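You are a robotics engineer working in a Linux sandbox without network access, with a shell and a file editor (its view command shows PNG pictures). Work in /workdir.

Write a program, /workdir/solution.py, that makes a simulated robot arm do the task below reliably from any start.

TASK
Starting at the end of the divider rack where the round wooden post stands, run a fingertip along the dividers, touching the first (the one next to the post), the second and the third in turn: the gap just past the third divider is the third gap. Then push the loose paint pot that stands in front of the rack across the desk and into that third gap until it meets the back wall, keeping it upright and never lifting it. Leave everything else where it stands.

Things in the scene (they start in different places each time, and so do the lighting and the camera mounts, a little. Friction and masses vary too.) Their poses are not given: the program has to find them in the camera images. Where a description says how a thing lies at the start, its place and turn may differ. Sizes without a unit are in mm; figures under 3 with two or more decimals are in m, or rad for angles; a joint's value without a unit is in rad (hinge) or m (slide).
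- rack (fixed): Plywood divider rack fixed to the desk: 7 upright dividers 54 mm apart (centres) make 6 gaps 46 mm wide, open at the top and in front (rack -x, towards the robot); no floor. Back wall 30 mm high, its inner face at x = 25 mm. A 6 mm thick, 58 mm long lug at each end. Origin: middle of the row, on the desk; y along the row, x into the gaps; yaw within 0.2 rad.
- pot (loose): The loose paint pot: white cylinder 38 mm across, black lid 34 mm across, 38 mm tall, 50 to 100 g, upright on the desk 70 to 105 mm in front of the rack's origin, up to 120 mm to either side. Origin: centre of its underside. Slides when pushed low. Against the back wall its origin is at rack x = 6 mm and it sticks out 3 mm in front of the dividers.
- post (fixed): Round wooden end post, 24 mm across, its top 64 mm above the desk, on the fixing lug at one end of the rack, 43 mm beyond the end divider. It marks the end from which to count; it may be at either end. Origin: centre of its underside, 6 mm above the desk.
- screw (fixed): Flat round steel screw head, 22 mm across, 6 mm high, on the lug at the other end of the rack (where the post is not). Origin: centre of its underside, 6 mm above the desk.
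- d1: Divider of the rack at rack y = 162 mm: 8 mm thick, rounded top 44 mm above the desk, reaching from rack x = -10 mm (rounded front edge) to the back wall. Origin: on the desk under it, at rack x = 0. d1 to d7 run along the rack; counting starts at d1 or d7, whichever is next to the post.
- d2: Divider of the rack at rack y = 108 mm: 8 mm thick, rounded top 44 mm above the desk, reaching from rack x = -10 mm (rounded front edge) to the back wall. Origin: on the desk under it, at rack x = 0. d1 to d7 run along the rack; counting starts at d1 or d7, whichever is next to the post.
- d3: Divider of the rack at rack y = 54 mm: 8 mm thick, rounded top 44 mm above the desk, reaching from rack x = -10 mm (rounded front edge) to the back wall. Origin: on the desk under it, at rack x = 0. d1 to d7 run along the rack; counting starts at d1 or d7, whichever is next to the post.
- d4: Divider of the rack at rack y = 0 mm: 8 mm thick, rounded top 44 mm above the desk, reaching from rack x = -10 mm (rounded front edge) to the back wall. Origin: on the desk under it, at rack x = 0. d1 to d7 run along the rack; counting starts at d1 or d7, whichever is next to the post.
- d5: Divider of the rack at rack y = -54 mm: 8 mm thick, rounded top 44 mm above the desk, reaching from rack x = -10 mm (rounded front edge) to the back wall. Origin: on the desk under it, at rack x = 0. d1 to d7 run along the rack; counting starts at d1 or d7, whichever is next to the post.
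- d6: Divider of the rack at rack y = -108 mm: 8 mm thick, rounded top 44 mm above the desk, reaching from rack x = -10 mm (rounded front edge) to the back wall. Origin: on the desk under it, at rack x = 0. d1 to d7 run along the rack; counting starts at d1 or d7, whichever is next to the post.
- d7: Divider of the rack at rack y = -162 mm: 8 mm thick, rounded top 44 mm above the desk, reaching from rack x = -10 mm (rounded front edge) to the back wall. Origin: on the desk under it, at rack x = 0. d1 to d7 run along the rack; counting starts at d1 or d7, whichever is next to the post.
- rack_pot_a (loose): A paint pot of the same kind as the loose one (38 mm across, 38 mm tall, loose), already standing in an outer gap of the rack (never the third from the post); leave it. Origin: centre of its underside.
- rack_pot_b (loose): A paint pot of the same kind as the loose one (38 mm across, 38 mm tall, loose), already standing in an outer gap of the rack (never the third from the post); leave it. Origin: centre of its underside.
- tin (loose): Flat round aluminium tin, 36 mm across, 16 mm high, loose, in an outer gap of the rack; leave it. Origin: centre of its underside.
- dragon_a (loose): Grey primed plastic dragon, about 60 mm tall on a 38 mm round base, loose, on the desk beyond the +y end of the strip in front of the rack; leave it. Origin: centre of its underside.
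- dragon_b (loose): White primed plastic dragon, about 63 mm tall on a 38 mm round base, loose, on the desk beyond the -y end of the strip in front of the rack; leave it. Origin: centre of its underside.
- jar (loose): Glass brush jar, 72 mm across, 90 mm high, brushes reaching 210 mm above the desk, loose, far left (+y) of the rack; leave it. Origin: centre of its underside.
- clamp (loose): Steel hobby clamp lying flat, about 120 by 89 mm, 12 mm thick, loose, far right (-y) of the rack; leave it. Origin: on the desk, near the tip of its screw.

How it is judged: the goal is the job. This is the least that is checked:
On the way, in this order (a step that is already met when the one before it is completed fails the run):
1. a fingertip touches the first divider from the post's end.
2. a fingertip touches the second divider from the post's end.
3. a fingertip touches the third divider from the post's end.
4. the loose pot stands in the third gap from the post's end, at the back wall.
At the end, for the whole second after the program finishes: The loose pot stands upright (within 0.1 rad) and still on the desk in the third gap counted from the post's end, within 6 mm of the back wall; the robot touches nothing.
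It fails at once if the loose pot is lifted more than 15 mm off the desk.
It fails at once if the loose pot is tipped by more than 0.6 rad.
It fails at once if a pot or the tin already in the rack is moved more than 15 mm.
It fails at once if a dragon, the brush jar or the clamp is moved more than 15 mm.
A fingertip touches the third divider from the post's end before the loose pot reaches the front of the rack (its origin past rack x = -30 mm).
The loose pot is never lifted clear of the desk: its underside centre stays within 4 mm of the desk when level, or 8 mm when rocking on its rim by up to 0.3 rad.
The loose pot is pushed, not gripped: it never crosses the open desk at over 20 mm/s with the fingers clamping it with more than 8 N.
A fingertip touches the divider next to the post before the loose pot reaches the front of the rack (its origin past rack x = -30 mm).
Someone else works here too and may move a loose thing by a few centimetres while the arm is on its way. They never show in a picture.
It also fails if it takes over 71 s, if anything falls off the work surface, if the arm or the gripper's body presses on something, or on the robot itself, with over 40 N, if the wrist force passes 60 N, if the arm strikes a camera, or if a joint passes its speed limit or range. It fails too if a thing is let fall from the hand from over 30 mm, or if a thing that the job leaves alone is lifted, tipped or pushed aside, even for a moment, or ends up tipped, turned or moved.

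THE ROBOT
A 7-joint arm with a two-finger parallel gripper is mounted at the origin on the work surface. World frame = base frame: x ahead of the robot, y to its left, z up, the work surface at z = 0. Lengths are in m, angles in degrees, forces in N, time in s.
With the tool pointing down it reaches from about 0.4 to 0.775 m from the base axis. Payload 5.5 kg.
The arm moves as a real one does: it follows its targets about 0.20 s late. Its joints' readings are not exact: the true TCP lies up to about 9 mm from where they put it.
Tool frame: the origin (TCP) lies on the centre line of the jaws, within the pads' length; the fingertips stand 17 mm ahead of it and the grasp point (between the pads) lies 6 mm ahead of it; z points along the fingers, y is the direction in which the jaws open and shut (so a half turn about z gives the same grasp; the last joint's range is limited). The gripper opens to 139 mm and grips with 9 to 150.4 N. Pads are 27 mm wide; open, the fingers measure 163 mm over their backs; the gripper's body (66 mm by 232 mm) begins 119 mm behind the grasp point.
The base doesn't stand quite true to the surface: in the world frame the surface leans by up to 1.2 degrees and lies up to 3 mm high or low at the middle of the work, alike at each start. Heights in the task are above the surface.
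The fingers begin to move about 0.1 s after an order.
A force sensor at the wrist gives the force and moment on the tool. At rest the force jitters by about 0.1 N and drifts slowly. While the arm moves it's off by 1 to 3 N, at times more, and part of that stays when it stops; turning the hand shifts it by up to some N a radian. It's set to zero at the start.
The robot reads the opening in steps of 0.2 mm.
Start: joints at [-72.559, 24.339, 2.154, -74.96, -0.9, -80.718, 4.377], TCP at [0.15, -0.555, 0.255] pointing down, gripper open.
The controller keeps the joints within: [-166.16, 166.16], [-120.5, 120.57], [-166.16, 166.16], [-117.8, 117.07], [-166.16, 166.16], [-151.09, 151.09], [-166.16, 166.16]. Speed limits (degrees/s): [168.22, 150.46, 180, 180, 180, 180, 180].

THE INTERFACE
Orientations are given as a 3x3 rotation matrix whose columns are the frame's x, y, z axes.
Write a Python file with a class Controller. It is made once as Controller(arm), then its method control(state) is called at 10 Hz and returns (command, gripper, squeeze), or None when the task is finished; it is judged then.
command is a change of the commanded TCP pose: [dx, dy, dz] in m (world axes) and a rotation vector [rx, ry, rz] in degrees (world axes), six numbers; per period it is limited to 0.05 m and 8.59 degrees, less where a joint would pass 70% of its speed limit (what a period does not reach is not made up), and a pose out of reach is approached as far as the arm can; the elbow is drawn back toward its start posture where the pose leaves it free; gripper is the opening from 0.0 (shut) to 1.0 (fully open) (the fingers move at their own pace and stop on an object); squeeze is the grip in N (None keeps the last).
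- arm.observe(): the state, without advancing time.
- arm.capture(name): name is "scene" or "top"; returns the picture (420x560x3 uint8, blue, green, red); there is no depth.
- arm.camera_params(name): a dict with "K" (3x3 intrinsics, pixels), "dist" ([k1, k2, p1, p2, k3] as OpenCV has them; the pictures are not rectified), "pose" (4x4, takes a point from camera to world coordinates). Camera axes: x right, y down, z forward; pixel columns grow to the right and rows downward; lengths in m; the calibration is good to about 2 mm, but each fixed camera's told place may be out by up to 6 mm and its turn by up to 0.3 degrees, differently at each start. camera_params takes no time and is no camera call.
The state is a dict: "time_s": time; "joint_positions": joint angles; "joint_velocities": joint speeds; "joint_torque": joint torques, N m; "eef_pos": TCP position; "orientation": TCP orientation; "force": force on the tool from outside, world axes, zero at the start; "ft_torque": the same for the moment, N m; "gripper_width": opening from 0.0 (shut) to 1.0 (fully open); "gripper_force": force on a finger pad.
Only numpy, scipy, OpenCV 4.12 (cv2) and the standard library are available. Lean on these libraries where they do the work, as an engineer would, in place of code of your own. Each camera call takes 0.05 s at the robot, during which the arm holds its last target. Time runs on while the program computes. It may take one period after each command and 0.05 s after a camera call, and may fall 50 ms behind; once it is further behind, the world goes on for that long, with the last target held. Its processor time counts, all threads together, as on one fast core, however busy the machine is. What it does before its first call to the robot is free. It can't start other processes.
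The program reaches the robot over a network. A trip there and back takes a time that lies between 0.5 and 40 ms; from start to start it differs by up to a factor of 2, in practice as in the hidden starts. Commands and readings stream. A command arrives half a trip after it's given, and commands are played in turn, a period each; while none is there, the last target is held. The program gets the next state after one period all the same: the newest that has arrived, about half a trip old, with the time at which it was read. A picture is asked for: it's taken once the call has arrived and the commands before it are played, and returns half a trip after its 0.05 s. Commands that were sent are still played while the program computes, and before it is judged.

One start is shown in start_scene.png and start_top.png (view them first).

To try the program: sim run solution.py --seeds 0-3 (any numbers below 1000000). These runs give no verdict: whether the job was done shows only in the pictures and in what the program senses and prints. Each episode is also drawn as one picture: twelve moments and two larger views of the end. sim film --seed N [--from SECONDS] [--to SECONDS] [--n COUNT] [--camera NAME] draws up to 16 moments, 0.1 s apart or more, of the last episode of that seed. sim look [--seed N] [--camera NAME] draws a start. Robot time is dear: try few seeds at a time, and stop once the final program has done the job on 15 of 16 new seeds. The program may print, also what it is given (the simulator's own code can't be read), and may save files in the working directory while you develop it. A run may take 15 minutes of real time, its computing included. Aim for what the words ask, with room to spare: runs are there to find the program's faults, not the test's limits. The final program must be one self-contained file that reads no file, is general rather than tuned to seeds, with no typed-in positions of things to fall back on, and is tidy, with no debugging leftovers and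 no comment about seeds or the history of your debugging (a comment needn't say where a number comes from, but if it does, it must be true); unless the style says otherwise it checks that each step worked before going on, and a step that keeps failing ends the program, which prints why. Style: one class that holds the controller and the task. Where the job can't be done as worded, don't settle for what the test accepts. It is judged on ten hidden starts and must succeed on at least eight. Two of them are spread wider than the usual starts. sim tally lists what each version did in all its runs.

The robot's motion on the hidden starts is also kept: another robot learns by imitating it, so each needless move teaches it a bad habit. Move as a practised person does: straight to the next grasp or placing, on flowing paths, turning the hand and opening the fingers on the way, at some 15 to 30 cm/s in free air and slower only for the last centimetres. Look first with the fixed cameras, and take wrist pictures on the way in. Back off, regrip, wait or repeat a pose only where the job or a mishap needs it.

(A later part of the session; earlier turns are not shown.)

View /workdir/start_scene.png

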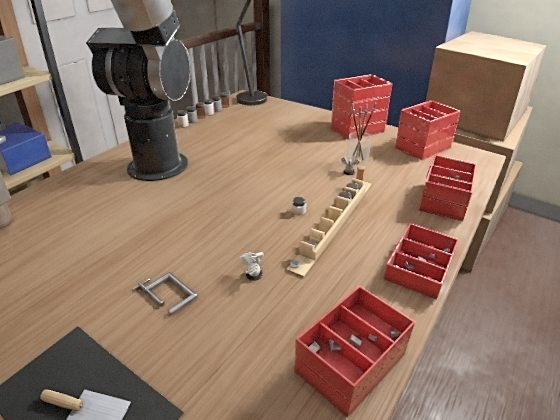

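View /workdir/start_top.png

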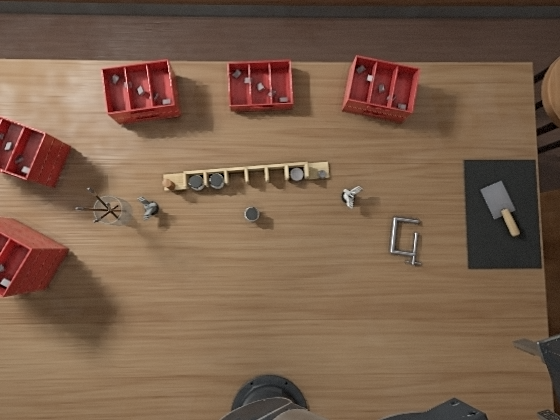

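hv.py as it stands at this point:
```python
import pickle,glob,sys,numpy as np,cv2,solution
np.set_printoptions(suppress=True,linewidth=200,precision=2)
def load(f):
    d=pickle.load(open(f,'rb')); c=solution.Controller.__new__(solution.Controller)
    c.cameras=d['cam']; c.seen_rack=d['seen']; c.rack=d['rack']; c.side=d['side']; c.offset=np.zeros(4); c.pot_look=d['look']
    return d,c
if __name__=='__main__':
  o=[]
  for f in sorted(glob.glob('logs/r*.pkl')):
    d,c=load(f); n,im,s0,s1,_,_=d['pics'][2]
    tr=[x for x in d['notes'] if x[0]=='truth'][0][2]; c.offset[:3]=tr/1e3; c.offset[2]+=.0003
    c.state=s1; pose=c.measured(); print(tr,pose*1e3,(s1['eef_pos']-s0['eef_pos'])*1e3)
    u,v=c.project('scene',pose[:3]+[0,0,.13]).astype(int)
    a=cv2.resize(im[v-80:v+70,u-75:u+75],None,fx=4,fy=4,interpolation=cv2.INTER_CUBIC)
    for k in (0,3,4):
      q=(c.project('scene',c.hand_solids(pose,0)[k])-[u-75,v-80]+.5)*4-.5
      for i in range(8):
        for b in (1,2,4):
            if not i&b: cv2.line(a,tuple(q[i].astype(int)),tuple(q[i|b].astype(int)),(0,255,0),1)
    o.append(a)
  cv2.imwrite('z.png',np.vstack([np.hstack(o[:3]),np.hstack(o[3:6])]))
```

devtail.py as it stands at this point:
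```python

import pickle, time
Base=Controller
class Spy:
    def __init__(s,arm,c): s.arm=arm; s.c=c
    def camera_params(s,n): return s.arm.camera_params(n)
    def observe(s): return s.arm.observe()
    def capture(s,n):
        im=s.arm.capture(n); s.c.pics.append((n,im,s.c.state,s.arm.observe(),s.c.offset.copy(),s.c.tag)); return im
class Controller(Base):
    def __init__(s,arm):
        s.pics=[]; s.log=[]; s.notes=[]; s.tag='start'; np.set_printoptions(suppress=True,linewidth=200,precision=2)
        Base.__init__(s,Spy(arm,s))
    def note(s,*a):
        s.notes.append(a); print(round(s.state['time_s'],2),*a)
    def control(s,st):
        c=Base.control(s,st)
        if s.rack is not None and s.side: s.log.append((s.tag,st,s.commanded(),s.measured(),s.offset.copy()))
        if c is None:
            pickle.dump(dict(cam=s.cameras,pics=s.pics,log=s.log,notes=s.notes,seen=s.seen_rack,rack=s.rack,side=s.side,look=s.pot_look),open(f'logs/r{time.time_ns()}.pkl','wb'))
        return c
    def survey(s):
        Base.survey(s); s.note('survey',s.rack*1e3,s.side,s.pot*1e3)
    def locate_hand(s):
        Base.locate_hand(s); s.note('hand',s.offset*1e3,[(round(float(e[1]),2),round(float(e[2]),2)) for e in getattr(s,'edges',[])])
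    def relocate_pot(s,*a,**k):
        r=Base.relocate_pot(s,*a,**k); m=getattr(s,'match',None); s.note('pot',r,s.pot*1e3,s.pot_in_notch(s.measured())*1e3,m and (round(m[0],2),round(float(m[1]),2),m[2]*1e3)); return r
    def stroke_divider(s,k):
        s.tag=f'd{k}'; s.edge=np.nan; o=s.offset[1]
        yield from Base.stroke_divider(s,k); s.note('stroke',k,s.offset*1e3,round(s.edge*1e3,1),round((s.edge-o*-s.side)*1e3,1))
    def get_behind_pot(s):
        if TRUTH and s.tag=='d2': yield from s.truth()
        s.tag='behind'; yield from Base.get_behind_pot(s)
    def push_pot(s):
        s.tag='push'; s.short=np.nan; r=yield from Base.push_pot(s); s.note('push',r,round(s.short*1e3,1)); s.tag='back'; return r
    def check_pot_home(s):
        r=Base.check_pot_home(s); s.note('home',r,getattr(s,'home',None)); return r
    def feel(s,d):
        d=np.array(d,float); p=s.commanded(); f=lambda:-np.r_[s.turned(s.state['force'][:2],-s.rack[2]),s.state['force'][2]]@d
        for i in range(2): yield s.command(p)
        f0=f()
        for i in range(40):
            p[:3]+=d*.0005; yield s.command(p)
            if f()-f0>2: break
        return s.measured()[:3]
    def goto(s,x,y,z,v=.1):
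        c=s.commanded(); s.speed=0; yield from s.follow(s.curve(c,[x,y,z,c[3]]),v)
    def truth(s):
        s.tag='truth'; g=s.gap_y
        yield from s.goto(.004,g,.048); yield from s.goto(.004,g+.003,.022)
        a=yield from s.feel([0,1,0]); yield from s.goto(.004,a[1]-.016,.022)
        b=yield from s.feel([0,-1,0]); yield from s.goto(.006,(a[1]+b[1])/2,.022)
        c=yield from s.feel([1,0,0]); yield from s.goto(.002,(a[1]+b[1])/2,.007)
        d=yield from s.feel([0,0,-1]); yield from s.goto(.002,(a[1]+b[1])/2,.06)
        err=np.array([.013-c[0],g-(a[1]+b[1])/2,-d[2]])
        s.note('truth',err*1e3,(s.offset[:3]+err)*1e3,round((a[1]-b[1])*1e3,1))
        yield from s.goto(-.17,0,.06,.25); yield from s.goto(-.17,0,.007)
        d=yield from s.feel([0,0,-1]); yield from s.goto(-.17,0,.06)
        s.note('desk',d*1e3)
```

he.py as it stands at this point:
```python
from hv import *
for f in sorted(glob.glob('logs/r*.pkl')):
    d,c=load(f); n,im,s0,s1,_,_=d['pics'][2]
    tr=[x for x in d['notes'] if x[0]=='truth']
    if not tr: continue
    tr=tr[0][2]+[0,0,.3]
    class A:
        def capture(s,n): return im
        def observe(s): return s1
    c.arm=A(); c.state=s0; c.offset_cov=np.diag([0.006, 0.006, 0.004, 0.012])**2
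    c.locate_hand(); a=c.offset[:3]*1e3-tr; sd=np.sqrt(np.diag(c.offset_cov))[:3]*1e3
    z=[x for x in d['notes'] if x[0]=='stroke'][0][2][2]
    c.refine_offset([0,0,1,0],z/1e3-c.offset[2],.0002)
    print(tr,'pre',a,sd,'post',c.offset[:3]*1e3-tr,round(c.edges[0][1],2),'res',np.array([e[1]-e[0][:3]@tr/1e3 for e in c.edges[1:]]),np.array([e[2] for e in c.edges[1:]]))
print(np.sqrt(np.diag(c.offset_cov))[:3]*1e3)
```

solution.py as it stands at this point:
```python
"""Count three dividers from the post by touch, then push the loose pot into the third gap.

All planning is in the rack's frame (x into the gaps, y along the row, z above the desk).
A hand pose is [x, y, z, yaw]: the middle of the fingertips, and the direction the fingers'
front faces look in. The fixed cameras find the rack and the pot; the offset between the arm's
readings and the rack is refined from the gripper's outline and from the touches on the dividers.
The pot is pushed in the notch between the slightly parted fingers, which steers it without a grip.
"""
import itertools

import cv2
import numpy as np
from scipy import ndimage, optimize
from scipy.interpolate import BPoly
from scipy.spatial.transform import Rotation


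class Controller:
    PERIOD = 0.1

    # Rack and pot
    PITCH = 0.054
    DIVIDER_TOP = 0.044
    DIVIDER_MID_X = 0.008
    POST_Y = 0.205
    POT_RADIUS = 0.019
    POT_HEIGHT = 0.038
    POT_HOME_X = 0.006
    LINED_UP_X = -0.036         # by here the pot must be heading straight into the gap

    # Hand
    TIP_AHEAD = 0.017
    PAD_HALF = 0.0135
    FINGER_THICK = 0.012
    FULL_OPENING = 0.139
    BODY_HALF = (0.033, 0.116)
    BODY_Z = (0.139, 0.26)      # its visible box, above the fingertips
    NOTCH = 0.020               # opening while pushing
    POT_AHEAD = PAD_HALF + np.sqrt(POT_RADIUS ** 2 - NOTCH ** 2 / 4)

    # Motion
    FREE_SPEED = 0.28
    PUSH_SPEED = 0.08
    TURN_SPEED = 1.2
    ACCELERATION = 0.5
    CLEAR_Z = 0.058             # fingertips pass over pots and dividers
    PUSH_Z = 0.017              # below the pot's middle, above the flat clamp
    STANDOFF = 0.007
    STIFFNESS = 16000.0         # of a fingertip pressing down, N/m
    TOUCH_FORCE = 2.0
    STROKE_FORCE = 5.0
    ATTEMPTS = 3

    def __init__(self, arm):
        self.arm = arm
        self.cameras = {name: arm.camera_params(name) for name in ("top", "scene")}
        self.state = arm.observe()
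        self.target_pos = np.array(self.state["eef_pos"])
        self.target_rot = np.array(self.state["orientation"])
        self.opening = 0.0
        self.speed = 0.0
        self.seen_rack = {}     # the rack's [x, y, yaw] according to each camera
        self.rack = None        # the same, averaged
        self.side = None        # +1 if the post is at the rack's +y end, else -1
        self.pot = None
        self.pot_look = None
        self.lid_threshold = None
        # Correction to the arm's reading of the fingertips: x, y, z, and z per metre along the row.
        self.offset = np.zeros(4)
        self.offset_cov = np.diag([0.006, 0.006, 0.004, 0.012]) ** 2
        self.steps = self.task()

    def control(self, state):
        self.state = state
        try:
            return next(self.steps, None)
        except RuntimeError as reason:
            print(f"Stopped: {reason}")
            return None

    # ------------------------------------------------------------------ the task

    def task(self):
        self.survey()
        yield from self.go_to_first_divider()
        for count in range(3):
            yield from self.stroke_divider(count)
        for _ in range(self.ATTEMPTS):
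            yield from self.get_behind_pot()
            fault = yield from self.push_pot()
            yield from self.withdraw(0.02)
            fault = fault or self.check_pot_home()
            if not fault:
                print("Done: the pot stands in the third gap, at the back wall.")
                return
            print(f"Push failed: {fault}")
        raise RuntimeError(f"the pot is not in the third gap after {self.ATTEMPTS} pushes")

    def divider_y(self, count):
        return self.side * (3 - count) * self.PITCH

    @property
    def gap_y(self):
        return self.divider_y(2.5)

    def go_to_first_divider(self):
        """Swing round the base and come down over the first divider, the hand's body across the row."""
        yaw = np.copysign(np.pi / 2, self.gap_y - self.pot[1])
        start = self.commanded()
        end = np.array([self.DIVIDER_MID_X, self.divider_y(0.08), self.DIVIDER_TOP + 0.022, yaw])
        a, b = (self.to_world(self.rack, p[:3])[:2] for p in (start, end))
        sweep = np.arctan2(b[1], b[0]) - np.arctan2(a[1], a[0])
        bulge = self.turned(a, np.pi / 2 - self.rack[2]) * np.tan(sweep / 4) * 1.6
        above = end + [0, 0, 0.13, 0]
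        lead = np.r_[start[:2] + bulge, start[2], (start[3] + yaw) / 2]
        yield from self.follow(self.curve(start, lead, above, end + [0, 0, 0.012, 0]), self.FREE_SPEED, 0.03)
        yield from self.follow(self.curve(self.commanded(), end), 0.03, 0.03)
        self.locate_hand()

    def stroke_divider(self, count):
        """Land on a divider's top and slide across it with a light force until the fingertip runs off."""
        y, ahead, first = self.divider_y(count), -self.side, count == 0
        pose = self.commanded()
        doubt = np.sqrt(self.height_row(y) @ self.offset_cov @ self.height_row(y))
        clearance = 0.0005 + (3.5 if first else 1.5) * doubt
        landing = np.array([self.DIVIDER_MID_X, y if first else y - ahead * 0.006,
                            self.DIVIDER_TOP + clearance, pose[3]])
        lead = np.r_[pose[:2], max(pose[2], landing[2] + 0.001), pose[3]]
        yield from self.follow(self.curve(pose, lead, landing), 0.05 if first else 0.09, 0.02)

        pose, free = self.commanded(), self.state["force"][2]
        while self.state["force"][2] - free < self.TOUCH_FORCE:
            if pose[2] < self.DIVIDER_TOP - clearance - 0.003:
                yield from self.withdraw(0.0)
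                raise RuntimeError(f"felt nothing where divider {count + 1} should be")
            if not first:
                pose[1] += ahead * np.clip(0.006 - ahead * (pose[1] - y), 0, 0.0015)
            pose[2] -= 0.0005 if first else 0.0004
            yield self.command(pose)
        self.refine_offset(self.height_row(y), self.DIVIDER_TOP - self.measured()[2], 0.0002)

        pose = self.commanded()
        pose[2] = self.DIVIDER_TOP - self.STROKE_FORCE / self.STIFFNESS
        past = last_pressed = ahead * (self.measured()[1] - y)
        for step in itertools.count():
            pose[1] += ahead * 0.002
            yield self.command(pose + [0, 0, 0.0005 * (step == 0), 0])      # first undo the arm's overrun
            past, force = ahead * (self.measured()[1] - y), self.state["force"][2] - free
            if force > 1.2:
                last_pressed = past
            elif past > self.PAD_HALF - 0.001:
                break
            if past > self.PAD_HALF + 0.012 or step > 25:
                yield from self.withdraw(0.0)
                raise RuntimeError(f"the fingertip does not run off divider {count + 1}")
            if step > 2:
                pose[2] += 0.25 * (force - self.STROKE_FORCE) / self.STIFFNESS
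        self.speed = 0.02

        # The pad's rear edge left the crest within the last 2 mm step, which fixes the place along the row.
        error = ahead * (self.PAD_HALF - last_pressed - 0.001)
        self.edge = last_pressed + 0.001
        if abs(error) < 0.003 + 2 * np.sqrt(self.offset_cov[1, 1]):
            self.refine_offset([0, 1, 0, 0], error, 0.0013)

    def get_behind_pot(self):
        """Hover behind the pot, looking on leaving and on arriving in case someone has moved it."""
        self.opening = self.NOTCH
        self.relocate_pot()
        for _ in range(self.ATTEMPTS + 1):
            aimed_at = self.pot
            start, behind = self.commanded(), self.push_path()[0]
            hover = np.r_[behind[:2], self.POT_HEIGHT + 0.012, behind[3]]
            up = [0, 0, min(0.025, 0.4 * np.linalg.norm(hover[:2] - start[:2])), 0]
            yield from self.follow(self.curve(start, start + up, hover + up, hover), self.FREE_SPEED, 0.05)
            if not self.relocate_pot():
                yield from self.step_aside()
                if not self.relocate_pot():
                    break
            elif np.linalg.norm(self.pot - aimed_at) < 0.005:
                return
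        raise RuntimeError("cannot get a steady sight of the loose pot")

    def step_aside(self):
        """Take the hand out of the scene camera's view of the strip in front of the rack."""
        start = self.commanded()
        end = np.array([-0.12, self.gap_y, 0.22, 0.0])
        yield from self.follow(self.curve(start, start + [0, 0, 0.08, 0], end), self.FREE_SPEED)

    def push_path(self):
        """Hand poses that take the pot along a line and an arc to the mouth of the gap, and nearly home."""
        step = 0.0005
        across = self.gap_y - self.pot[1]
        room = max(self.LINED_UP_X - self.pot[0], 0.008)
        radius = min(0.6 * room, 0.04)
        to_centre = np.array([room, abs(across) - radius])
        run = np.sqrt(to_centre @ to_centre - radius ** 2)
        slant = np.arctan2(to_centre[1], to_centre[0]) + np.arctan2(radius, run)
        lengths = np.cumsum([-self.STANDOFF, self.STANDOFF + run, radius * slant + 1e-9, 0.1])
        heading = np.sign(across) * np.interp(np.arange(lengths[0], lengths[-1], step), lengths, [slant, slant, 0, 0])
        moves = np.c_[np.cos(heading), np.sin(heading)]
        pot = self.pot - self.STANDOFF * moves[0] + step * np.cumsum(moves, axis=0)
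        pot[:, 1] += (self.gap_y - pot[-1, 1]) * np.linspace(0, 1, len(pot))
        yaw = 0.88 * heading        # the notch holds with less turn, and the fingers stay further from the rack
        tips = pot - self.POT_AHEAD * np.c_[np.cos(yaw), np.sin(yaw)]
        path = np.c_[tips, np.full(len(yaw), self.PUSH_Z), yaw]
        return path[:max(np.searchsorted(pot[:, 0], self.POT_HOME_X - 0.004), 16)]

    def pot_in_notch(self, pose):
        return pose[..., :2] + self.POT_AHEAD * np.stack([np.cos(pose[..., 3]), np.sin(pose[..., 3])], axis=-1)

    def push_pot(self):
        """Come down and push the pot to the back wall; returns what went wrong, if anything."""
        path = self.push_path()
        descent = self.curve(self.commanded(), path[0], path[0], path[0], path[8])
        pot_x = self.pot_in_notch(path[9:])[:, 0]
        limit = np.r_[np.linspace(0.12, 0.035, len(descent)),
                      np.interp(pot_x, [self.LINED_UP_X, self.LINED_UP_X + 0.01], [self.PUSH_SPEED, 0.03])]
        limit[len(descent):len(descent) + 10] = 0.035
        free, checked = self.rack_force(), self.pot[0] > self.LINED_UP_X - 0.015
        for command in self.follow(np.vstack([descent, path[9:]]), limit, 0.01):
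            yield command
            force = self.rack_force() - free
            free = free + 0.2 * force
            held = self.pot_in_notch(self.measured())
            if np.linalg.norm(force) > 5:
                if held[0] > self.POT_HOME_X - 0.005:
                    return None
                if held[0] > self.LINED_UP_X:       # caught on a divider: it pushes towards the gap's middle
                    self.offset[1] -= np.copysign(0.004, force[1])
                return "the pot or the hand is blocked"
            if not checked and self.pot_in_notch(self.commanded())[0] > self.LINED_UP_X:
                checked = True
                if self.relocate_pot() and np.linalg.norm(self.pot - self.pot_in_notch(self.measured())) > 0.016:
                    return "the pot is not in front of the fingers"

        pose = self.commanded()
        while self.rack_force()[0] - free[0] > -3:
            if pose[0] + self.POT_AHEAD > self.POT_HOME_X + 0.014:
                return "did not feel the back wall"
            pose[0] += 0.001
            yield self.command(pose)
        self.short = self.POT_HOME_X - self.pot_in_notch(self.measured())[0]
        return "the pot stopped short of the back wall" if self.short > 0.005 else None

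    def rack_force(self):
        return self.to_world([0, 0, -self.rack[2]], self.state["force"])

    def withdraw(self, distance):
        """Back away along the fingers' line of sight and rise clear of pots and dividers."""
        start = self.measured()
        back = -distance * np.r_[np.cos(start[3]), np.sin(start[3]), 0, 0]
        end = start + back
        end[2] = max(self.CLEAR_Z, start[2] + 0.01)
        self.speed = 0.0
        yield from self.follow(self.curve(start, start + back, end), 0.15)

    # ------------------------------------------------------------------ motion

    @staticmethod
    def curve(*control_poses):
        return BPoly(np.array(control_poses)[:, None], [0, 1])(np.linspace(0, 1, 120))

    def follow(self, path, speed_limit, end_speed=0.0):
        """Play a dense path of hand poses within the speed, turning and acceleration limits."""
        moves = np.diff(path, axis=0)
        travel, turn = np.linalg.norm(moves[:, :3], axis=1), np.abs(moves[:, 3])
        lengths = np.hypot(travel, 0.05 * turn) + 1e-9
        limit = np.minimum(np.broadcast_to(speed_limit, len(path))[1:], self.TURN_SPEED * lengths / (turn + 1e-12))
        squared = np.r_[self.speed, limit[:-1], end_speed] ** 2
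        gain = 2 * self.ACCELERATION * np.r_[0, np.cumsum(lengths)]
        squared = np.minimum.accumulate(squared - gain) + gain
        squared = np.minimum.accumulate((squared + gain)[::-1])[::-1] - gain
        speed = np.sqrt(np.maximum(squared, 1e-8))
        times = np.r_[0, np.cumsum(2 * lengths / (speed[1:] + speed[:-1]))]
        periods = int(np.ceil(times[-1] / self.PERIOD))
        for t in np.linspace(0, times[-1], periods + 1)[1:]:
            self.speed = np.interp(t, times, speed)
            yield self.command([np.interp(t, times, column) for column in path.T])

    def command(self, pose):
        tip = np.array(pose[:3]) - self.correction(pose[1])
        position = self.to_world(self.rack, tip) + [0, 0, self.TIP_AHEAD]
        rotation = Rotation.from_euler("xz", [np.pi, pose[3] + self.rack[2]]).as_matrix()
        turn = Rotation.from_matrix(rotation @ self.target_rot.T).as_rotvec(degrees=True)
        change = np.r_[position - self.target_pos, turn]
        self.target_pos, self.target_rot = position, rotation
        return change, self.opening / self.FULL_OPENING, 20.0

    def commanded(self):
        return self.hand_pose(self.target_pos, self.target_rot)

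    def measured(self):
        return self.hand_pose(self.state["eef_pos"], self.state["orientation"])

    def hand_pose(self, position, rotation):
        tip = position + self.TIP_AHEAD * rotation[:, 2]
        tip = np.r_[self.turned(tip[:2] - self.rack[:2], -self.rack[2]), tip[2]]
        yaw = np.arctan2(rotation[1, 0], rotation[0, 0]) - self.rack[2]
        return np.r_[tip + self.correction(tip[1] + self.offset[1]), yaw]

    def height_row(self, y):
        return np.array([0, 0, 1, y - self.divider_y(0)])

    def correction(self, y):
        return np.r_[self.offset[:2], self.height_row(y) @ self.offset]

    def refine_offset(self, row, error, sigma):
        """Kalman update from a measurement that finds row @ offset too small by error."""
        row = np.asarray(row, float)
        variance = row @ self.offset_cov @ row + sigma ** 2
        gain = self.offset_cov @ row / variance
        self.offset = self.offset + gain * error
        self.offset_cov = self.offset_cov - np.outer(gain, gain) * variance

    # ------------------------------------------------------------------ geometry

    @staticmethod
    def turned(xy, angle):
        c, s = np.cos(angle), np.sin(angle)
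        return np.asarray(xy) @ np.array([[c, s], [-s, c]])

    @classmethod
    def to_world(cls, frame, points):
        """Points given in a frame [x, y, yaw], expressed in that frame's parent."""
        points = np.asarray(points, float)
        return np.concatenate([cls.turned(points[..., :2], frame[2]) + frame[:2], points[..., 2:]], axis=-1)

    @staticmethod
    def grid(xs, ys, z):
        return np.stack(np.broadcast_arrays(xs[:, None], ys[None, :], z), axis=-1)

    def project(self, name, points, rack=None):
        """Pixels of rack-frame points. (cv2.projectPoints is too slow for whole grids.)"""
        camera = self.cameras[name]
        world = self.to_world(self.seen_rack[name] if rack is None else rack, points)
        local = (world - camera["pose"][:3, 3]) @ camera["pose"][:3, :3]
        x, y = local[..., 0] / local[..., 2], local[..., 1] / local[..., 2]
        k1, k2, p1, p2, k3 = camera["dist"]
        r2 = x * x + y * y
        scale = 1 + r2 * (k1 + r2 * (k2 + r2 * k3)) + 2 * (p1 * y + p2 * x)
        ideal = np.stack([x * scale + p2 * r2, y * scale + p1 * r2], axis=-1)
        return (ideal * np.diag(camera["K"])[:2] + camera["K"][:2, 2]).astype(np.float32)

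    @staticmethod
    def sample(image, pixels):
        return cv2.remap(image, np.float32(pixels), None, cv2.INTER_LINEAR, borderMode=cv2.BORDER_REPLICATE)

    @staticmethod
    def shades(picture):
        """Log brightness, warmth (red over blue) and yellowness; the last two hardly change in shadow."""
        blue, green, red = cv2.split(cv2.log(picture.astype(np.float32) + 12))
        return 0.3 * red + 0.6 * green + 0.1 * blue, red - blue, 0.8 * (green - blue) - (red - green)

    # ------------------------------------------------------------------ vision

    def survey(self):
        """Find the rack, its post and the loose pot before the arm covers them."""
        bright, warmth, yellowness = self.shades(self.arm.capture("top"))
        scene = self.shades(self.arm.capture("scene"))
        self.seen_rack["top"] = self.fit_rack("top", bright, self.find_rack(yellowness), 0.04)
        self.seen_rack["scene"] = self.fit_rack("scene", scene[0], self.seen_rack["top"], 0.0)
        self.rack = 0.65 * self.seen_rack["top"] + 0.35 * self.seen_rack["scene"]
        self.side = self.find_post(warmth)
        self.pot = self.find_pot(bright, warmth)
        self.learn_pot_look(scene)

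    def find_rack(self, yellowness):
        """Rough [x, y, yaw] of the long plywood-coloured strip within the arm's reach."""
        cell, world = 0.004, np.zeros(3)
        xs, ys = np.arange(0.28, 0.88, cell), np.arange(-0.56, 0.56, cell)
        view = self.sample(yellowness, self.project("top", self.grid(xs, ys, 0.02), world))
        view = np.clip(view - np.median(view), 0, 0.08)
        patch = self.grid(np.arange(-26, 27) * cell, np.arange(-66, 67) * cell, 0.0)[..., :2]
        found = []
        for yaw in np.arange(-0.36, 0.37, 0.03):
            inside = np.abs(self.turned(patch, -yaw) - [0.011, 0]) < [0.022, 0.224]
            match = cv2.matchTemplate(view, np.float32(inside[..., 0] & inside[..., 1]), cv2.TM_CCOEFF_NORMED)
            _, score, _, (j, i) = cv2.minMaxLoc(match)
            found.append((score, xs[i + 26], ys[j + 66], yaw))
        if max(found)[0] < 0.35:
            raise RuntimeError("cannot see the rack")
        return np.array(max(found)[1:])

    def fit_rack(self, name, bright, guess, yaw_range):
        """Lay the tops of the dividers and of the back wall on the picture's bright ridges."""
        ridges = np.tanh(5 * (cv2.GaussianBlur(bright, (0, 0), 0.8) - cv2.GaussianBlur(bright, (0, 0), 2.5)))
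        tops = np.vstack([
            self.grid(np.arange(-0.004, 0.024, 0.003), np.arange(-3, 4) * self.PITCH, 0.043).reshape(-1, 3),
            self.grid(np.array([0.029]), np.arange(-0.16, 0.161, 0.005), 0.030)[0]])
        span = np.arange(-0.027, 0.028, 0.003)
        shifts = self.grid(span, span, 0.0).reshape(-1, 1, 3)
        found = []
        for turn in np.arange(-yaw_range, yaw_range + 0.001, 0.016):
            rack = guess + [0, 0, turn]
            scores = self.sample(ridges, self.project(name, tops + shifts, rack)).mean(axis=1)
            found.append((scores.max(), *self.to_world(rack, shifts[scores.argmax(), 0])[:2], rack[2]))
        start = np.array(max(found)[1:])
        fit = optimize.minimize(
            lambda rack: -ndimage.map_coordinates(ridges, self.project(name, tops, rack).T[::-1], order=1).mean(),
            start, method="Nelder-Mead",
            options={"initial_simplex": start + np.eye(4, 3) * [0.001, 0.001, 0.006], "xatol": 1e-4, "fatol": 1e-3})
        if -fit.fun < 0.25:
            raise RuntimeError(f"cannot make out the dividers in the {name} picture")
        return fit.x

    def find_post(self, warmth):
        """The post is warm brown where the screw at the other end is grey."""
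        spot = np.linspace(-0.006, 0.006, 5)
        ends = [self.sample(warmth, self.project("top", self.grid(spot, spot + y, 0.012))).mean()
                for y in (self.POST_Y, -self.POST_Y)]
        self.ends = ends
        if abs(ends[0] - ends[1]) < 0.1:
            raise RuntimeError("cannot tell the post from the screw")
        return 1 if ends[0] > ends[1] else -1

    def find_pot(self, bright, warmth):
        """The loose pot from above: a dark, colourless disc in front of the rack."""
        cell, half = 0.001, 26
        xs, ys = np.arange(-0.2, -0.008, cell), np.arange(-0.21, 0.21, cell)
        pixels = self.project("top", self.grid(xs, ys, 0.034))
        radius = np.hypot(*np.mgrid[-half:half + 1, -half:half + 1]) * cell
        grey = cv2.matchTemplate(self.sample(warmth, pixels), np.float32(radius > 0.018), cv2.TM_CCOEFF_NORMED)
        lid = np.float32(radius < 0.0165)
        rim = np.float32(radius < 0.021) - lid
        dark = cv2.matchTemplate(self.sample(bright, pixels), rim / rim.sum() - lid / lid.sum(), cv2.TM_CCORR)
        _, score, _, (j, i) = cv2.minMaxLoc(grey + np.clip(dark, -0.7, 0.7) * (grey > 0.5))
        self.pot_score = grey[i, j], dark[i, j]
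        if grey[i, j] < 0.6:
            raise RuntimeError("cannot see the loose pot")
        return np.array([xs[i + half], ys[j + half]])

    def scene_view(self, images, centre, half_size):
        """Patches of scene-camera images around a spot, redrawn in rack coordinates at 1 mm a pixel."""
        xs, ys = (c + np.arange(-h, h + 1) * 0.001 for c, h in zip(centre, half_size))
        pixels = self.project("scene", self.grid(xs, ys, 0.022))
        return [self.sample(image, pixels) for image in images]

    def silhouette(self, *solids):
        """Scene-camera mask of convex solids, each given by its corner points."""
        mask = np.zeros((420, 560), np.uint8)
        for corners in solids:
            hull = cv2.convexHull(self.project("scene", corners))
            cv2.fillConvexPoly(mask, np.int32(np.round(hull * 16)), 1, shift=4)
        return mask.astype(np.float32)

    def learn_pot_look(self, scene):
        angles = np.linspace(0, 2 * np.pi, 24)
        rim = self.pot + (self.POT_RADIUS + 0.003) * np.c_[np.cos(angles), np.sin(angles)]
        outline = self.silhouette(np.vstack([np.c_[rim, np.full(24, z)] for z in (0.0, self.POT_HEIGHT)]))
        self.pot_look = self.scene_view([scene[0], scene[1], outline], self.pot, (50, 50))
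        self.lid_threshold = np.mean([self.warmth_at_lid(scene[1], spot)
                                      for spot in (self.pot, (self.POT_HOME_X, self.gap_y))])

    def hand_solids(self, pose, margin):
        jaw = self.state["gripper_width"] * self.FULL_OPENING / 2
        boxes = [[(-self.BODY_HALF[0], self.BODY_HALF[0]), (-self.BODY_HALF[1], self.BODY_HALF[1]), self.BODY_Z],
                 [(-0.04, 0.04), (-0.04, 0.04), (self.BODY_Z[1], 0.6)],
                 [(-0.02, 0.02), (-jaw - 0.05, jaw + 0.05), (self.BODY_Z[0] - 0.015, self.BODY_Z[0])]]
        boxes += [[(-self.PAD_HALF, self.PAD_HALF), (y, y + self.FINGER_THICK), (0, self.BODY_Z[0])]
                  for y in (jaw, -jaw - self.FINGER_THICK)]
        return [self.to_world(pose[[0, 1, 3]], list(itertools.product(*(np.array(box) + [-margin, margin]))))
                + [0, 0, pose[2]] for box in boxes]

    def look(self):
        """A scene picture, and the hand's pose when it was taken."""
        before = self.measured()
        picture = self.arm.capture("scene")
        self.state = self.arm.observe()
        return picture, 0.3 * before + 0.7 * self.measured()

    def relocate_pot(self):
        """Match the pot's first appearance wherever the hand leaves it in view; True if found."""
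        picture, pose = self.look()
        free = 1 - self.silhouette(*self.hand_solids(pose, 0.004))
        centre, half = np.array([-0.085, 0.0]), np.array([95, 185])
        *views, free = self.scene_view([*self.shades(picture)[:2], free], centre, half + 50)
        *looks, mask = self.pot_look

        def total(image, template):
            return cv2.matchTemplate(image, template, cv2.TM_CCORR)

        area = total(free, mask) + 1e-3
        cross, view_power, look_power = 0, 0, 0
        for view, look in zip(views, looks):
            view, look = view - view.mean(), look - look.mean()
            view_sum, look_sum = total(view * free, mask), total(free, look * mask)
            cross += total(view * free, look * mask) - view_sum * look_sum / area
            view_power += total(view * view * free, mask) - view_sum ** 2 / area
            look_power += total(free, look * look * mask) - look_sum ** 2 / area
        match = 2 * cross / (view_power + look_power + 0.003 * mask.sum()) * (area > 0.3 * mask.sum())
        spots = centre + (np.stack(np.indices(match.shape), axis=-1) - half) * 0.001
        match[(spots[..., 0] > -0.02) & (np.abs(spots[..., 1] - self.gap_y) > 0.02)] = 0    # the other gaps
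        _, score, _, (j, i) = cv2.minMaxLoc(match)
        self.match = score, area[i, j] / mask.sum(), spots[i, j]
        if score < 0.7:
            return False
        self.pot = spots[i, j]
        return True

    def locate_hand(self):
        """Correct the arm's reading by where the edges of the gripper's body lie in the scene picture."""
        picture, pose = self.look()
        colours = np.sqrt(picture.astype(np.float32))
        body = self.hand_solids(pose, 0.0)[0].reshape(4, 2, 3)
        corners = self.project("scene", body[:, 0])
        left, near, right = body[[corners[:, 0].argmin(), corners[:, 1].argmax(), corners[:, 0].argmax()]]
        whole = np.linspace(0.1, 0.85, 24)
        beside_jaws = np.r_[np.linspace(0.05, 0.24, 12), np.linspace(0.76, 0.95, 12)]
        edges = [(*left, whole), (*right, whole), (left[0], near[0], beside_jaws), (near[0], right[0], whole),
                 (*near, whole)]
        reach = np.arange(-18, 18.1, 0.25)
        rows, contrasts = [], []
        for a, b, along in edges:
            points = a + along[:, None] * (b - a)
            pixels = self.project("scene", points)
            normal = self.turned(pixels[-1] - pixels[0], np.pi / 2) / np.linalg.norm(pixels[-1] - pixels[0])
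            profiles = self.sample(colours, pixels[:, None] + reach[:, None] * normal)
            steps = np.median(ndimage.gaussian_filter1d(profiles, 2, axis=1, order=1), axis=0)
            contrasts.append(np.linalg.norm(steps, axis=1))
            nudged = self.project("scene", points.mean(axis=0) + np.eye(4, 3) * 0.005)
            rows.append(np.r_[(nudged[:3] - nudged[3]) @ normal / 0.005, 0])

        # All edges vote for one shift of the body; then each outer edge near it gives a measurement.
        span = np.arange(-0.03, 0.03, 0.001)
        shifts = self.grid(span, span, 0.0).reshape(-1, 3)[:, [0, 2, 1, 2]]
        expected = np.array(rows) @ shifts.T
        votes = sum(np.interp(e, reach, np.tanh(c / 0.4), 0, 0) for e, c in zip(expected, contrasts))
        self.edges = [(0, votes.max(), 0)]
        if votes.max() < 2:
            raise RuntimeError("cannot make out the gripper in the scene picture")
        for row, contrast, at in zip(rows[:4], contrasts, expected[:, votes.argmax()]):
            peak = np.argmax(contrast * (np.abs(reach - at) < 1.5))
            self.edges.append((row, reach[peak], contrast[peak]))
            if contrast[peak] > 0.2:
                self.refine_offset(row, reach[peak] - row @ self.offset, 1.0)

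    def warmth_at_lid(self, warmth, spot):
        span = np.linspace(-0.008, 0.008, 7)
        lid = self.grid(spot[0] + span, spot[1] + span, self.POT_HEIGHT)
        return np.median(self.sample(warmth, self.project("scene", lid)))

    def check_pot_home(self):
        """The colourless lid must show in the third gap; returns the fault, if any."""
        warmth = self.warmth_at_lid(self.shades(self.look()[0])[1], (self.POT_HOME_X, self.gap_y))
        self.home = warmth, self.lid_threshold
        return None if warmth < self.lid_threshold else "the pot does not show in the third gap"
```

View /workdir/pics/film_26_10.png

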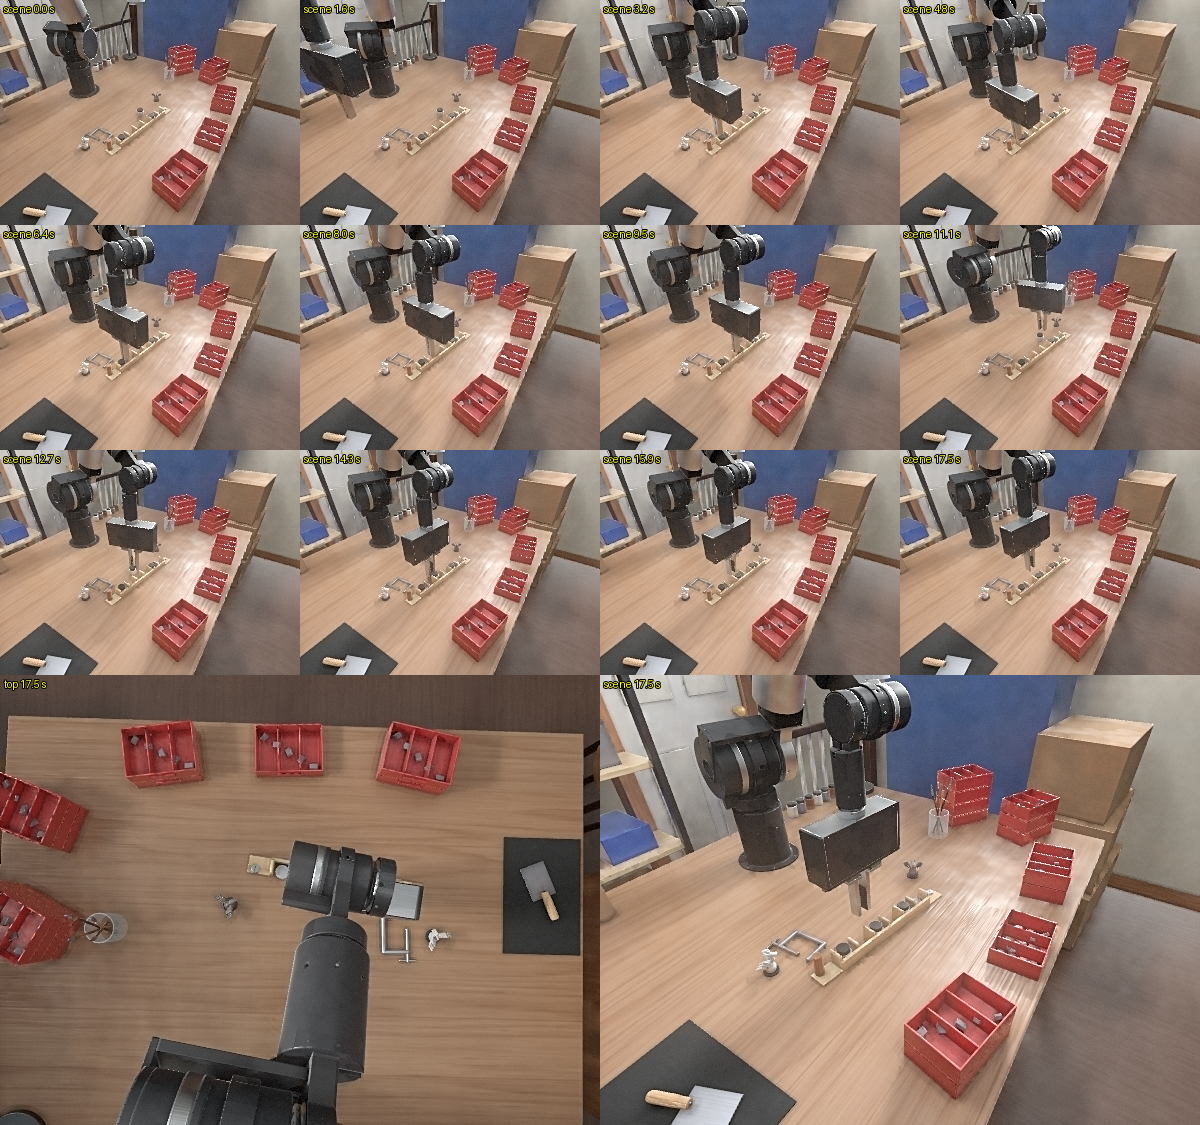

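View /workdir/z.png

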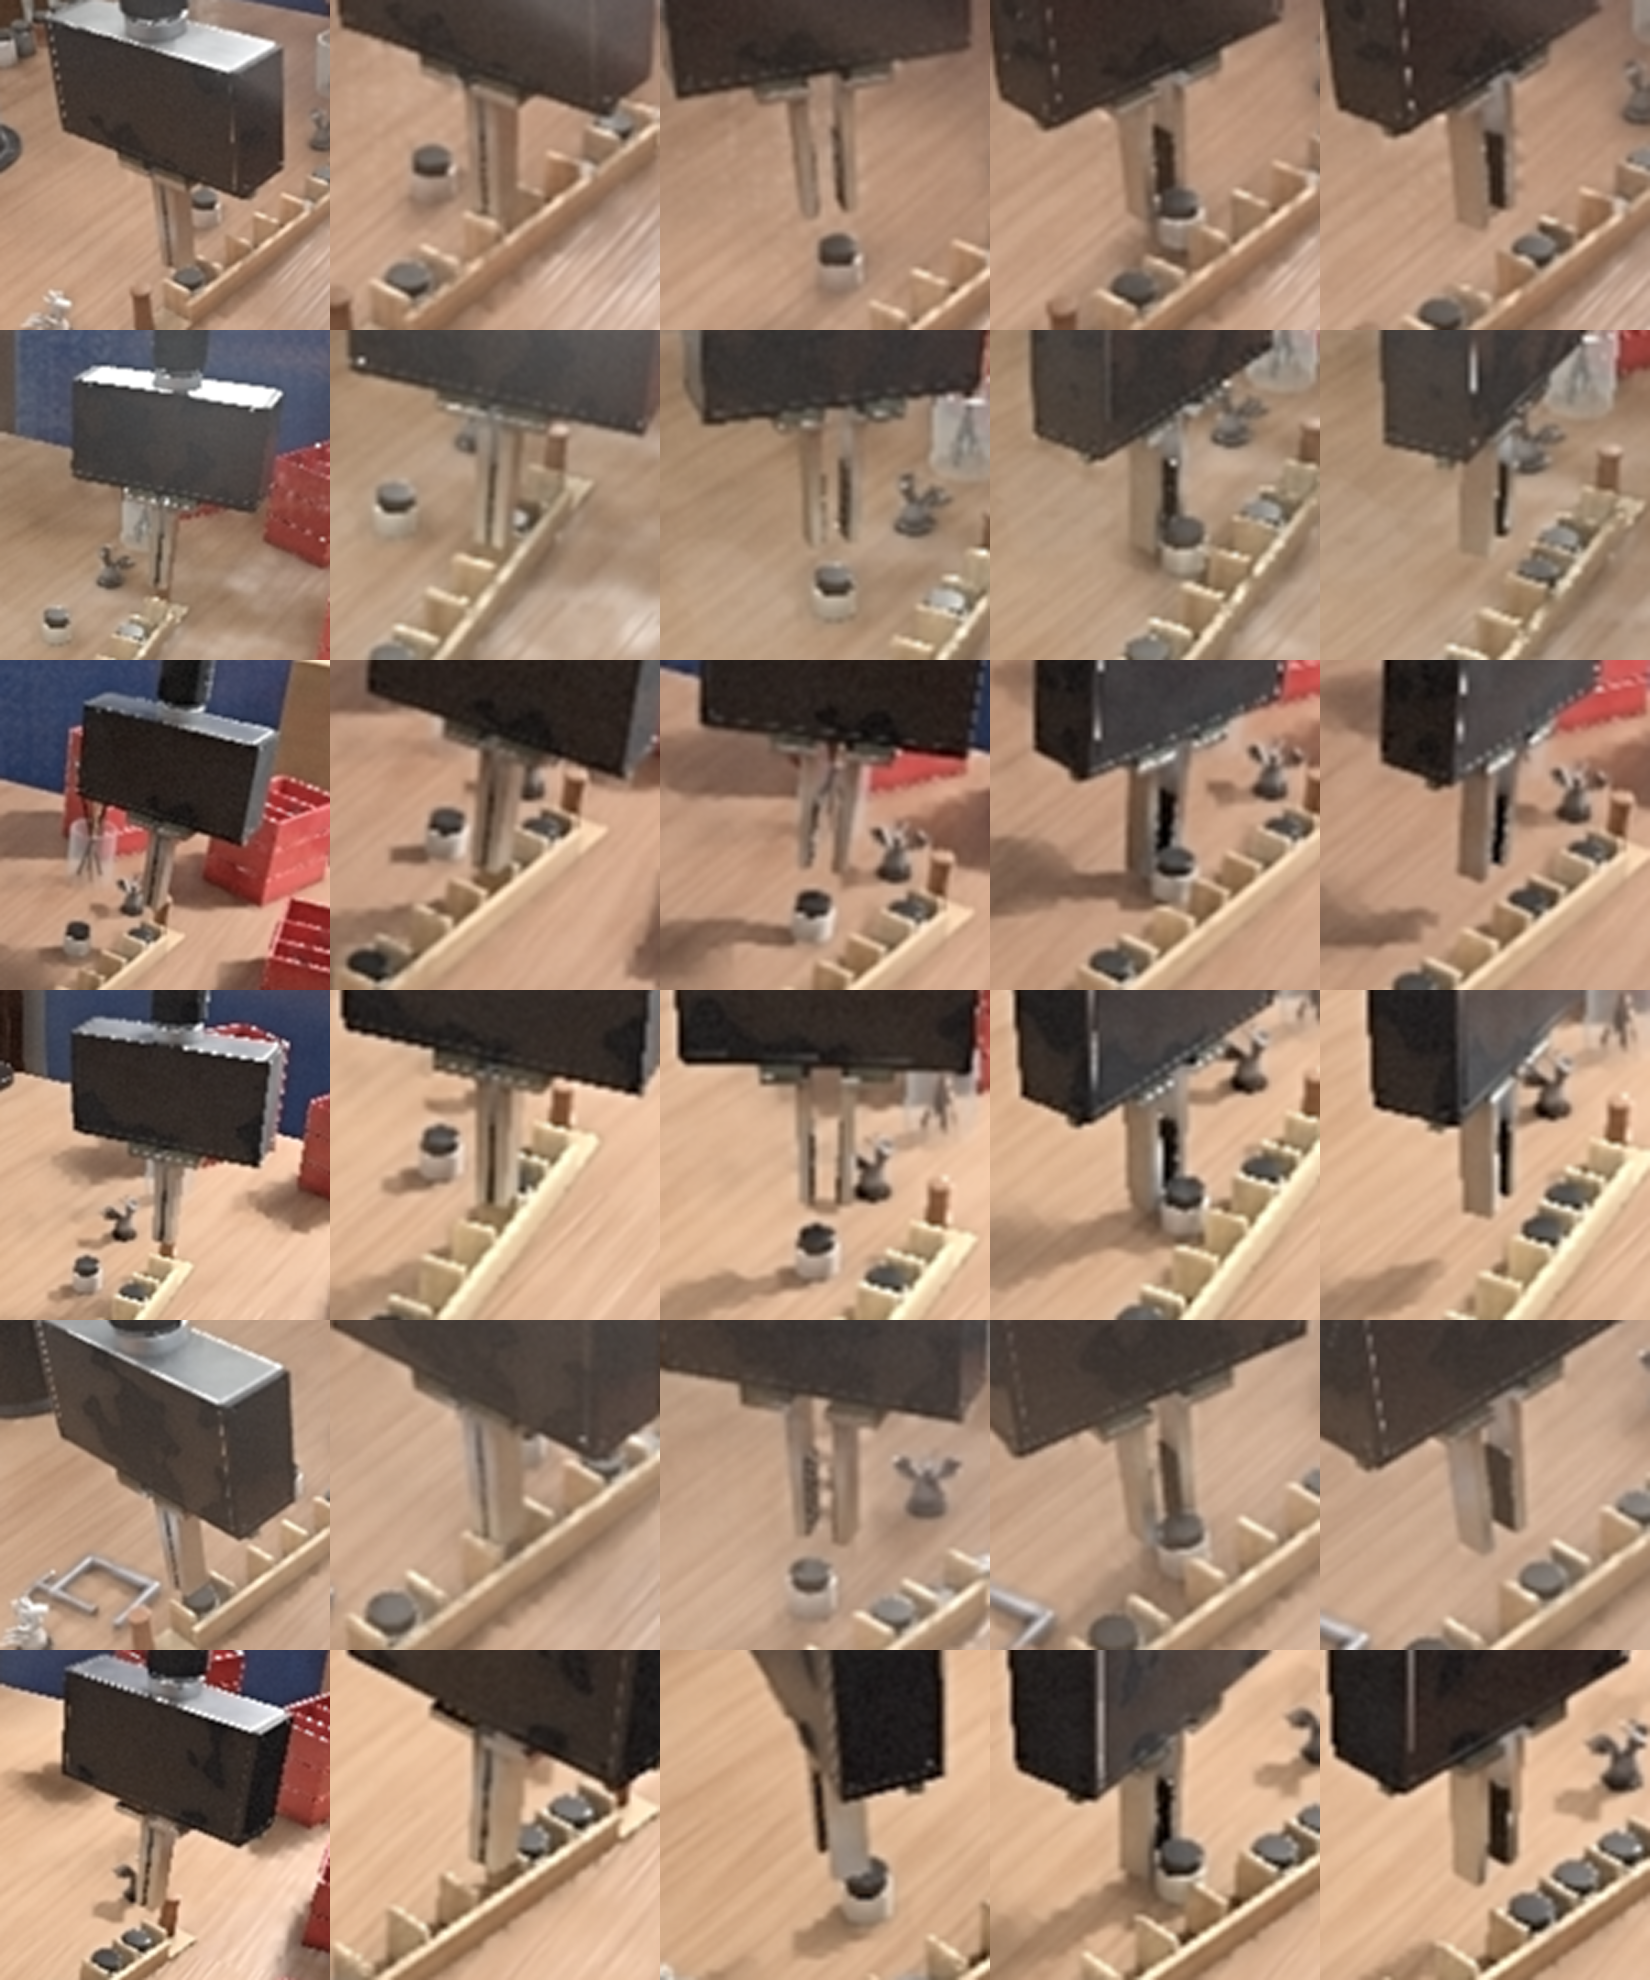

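```bash
cd /workdir; python3 - <<'E'
s=open('solution.py').read()
def swap(name,nxt,new):
    global s
    a=s.index(f"    def {name}("); b=s.index(nxt,a+10) if nxt else len(s)
    s=s[:a]+new+s[b:]
def rep(a,b):
    global s
    assert a in s,a
    s=s.replace(a,b)
swap("stroke_divider","    def get_behind_pot",'''    def touch_divider(self, count):
        """Skim on to a divider, brush its top and ease off again: the pad would jam if dragged under load."""
        y, ahead, first = self.divider_y(count), -self.side, count == 0
        pose = self.commanded()
        doubt = np.sqrt(self.height_row(y) @ self.offset_cov @ self.height_row(y))
        clearance = 0.0005 + (3.5 if first else 1.5) * doubt
        landing = np.array([self.DIVIDER_MID_X, y if first else y - ahead * 0.004,
                            self.DIVIDER_TOP + clearance, pose[3]])
        lead = (pose + landing) / 2 + [0, 0, 0 if first else 0.002, 0]
        yield from self.follow(self.curve(pose, lead, landing), 0.05 if first else 0.1, 0.02)

        pose, free = self.commanded(), self.state["force"][2]
        while self.state["force"][2] - free < self.TOUCH_FORCE:
            if pose[2] < self.DIVIDER_TOP - clearance - 0.003:
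                yield from self.withdraw(0.0)
                raise RuntimeError(f"felt nothing where divider {count + 1} should be")
            if not first:
                pose[1] += ahead * np.clip(0.003 - ahead * (pose[1] - y), 0, 0.0007)
            pose[2] -= 0.0005 if first else 0.00035
            yield self.command(pose)
        error = self.DIVIDER_TOP - self.measured()[2]
        if not first and abs(error) > 0.004:
            yield from self.withdraw(0.0)
            raise RuntimeError(f"divider {count + 1} is not level with the one before it")
        self.refine_offset(self.height_row(y), error, 0.0002)
        for height in (-0.0001, 0.0025):
            yield self.command(self.measured() * [1, 1, 0, 0] + [0, 0, self.DIVIDER_TOP + height, pose[3]])
        self.speed = 0.02

''')
rep("yield from self.stroke_divider(count)\n","""yield from self.touch_divider(count)
        sight = self.look()
        if not (self.locate_hand(*sight) or hand_seen):
            yield from self.withdraw(0.0)
            raise RuntimeError("cannot make out the gripper in the scene picture")
        self.relocate_pot(*sight)
""")
rep("""        yield from self.go_to_first_divider()
""","""        yield from self.go_to_first_divider()
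        hand_seen = self.locate_hand(*self.look())
""")
rep("""0.03, 0.03)
        self.locate_hand()
""","0.03, 0.03)\n")
rep("""            fault = fault or self.check_pot_home()
""","""            sight = self.look()
            fault = fault or self.check_pot_home(sight[0])
""")
rep("""            print(f"Push failed: {fault}")
""","""            print(f"Push failed: {fault}")
            self.relocate_pot(*sight)
""")
rep("""looking on leaving and on arriving in case someone has moved it.\"\"\"
        self.opening = self.NOTCH
        self.relocate_pot()
""","""looking again on arrival in case someone has moved it.\"\"\"
        self.opening = self.NOTCH
""")
s=s.replace("self.relocate_pot()","self.relocate_pot(*self.look())")
rep("def relocate_pot(self):","def relocate_pot(self, picture, pose):")
rep("def locate_hand(self):","def locate_hand(self, picture, pose):")
s=s.replace("        picture, pose = self.look()\n","")
rep("def check_pot_home(self):","def check_pot_home(self, picture):")
rep("self.shades(self.look()[0])[1]","self.shades(picture)[1]")
rep("""    STIFFNESS = 16000.0         # of a fingertip pressing down, N/m
""","")
rep("    STROKE_FORCE = 5.0\n","")
rep("""            steps = np.median(ndimage.gaussian_filter1d(profiles, 2, axis=1, order=1), axis=0)
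            contrasts.append(np.linalg.norm(steps, axis=1))
""","""            steps = ndimage.gaussian_filter1d(profiles, 2, axis=1, order=1).reshape(2, -1, len(reach), 3)
            contrasts.append(np.linalg.norm(np.median(steps, axis=1), axis=-1).mean(axis=0))
""")
rep("""            raise RuntimeError("cannot make out the gripper in the scene picture")
        for row""","""            return False
        before = self.offset
        for row""")
rep("""reach[peak] - row @ self.offset, 1.0)
""","""reach[peak] - row @ (self.offset - before), 1.0)
        return True
""")
rep("""        match = 2 * cross / (view_power + look_power + 0.003 * mask.sum()) * (area > 0.3 * mask.sum())
""","""        in_view = area / mask.sum()
        match = (2 * cross / (view_power + look_power + 0.003 * mask.sum()) - 0.2 * (1 - in_view)) * (in_view > 0.4)
""")
rep("        if score < 0.7:\n","        self.allmatch = match, spots\n        if score < 0.62:\n")
open('solution.py','w').write(s)

s=open('devtail.py').read()
a=s.index("    def locate_hand"); b=s.index("    def relocate_pot")
s=s[:a]+'''    def locate_hand(s,*a):
        r=Base.locate_hand(s,*a); s.note('hand',r,s.offset*1e3,[(round(float(e[1]),2),round(float(e[2]),2)) for e in getattr(s,'edges',[])]); return r
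'''+s[b:]
a=s.index("    def stroke_divider"); b=s.index("    def get_behind_pot")
s=s[:a]+'''    def touch_divider(s,k):
        s.tag=f'd{k}'
        yield from Base.touch_divider(s,k); s.note('stroke',k,s.offset*1e3)
'''+s[b:]
s=s.replace("def check_pot_home(s):","def check_pot_home(s,p):").replace("Base.check_pot_home(s)","Base.check_pot_home(s,p)")
s=s[:s.index("        yield from s.goto(-.17,0,.06,.25)")]
s=s.replace("yield from s.goto(.004,g,.048); yield from s.goto(.004,g+.003,.022)","yield from s.goto(.002,g,.050); yield from s.goto(.002,g+.002,.022,.05)")
s=s.replace("c=yield from s.feel([1,0,0]); yield from s.goto(.002,(a[1]+b[1])/2,.007)\n        d=yield from s.feel([0,0,-1]);","c=yield from s.feel([1,0,0]); d=np.array([0,0,.0003]);")
open('devtail.py','w').write(s)
E
sed -i 's/c.locate_hand();/c.locate_hand(*c.look());/' he.py; python3 he.py
cat > pe.py <<'E'
from hv import *
for f in sorted(glob.glob('logs/r*.pkl'))[-int(sys.argv[1]):]:
    d,c=load(f); out=[]; p0=d['notes'][0][3]/1e3
    for n,im,s0,s1,off,tag in d['pics'][2:]:
        c.state=s1; c.offset=off; pose=c.measured()
        exp=p0 if tag not in('push','back') else c.pot_in_notch(pose) if tag=='push' else np.array([.006,c.gap_y])
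        c.pot=exp; c.relocate_pot(im,pose); m,sp=c.allmatch
        near=np.linalg.norm(sp-exp,axis=-1)<.016
        out.append(f"{tag}:{m[near].max():.2f}/{m[np.linalg.norm(sp-exp,axis=-1)>.025].max():.2f}")
    print(*out)
E
python3 pe.py 12
```

```text
[-1.66 10.09 -3.35] pre [ 4.61 -5.09  5.03] [2.78 2.94 2.96] post [ 1.01 -1.31 -0.11] 4.09 res [-0.83  0.52 -0.44  0.28] [1.01 0.83 1.07 0.94]
[-1.33 10.86 -2.72] pre [ 0.23 -2.41  5.4 ] [1.73 4.09 2.76] post [-1.59  2.91  0.04] 4.05 res [ 0.69 -0.14 -1.57 -1.86] [2.21 0.38 0.97 0.86]
[ 1.59  4.5  -4.63] pre [ 1.45 -1.87  3.46] [2.27 3.03 2.94] post [-0.48  0.78  0.04] 4.02 res [ 0.26 -0.18 -0.68 -0.1 ] [1.22 1.87 1.21 1.04]
[-7.6   7.68 -3.66] pre [ 5.04 -5.4   5.94] [2.78 3.02 2.91] post [ 0.85 -0.86  0.08] 4.33 res [-0.7   0.38 -0.74 -0.04] [1.18 1.64 1.1  1.08]
[ 3.13 10.55 -5.39] pre [ 3.17 -5.29  4.71] [2.87 2.32 3.05] post [-0.3  -2.59  0.01] 4.43 res [-1.66 -0.75  0.67 -0.19] [0.57 2.33 1.   1.55]
[-0.93  7.99 -2.6 ] pre [-0.12 -5.55  3.83] [2.25 3.83 2.82] post [-2.07 -1.99  0.07] 4.04 res [-1.29 -1.21 -0.23 -1.04] [1.73 0.93 1.14 1.11]
start:-0.00/0.36 behind:0.79/0.23 behind:0.95/0.29 back:0.36/0.23
start:0.91/0.63 behind:0.98/0.62 behind:0.95/0.64 back:0.72/0.51
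start:-0.00/0.33 behind:0.95/0.36 behind:0.98/0.25 back:0.51/0.23
start:-0.00/0.26 behind:0.96/0.34 behind:0.95/0.32 back:0.39/0.27
start:-0.00/0.61 behind:0.94/0.27 behind:0.93/0.30 back:0.69/0.21
start:0.98/0.38 behind:0.95/0.47 behind:0.97/0.36 back:0.51/0.43
start:0.88/0.27 behind:0.95/0.31 behind:0.94/0.31 push:0.60/0.28 back:0.35/0.26
start:0.95/0.22 behind:0.96/0.25 behind:0.95/0.26 push:0.68/0.31 back:0.50/0.21
start:0.89/0.54 behind:0.96/0.52 behind:0.94/0.56 push:0.72/0.55 back:0.68/0.43
start:0.96/0.39 behind:0.96/0.43 behind:0.91/0.43 push:0.78/0.42 back:0.69/0.47
start:0.18/0.41 behind:-0.00/0.49 behind:0.95/0.33 push:0.70/0.39 back:0.52/0.37
start:0.86/0.27 behind:0.88/0.34 behind:0.84/0.33 push:0.78/0.28 back:0.50/0.25
Traceback (most recent call last):
  File "/workdir/he.py", line 15, in <module>
    print(np.sqrt(np.diag(c.offset_cov))[:3]*1e3)
                          ^^^^^^^^^^^^
AttributeError: 'Controller' object has no attribute 'offset_cov'
```

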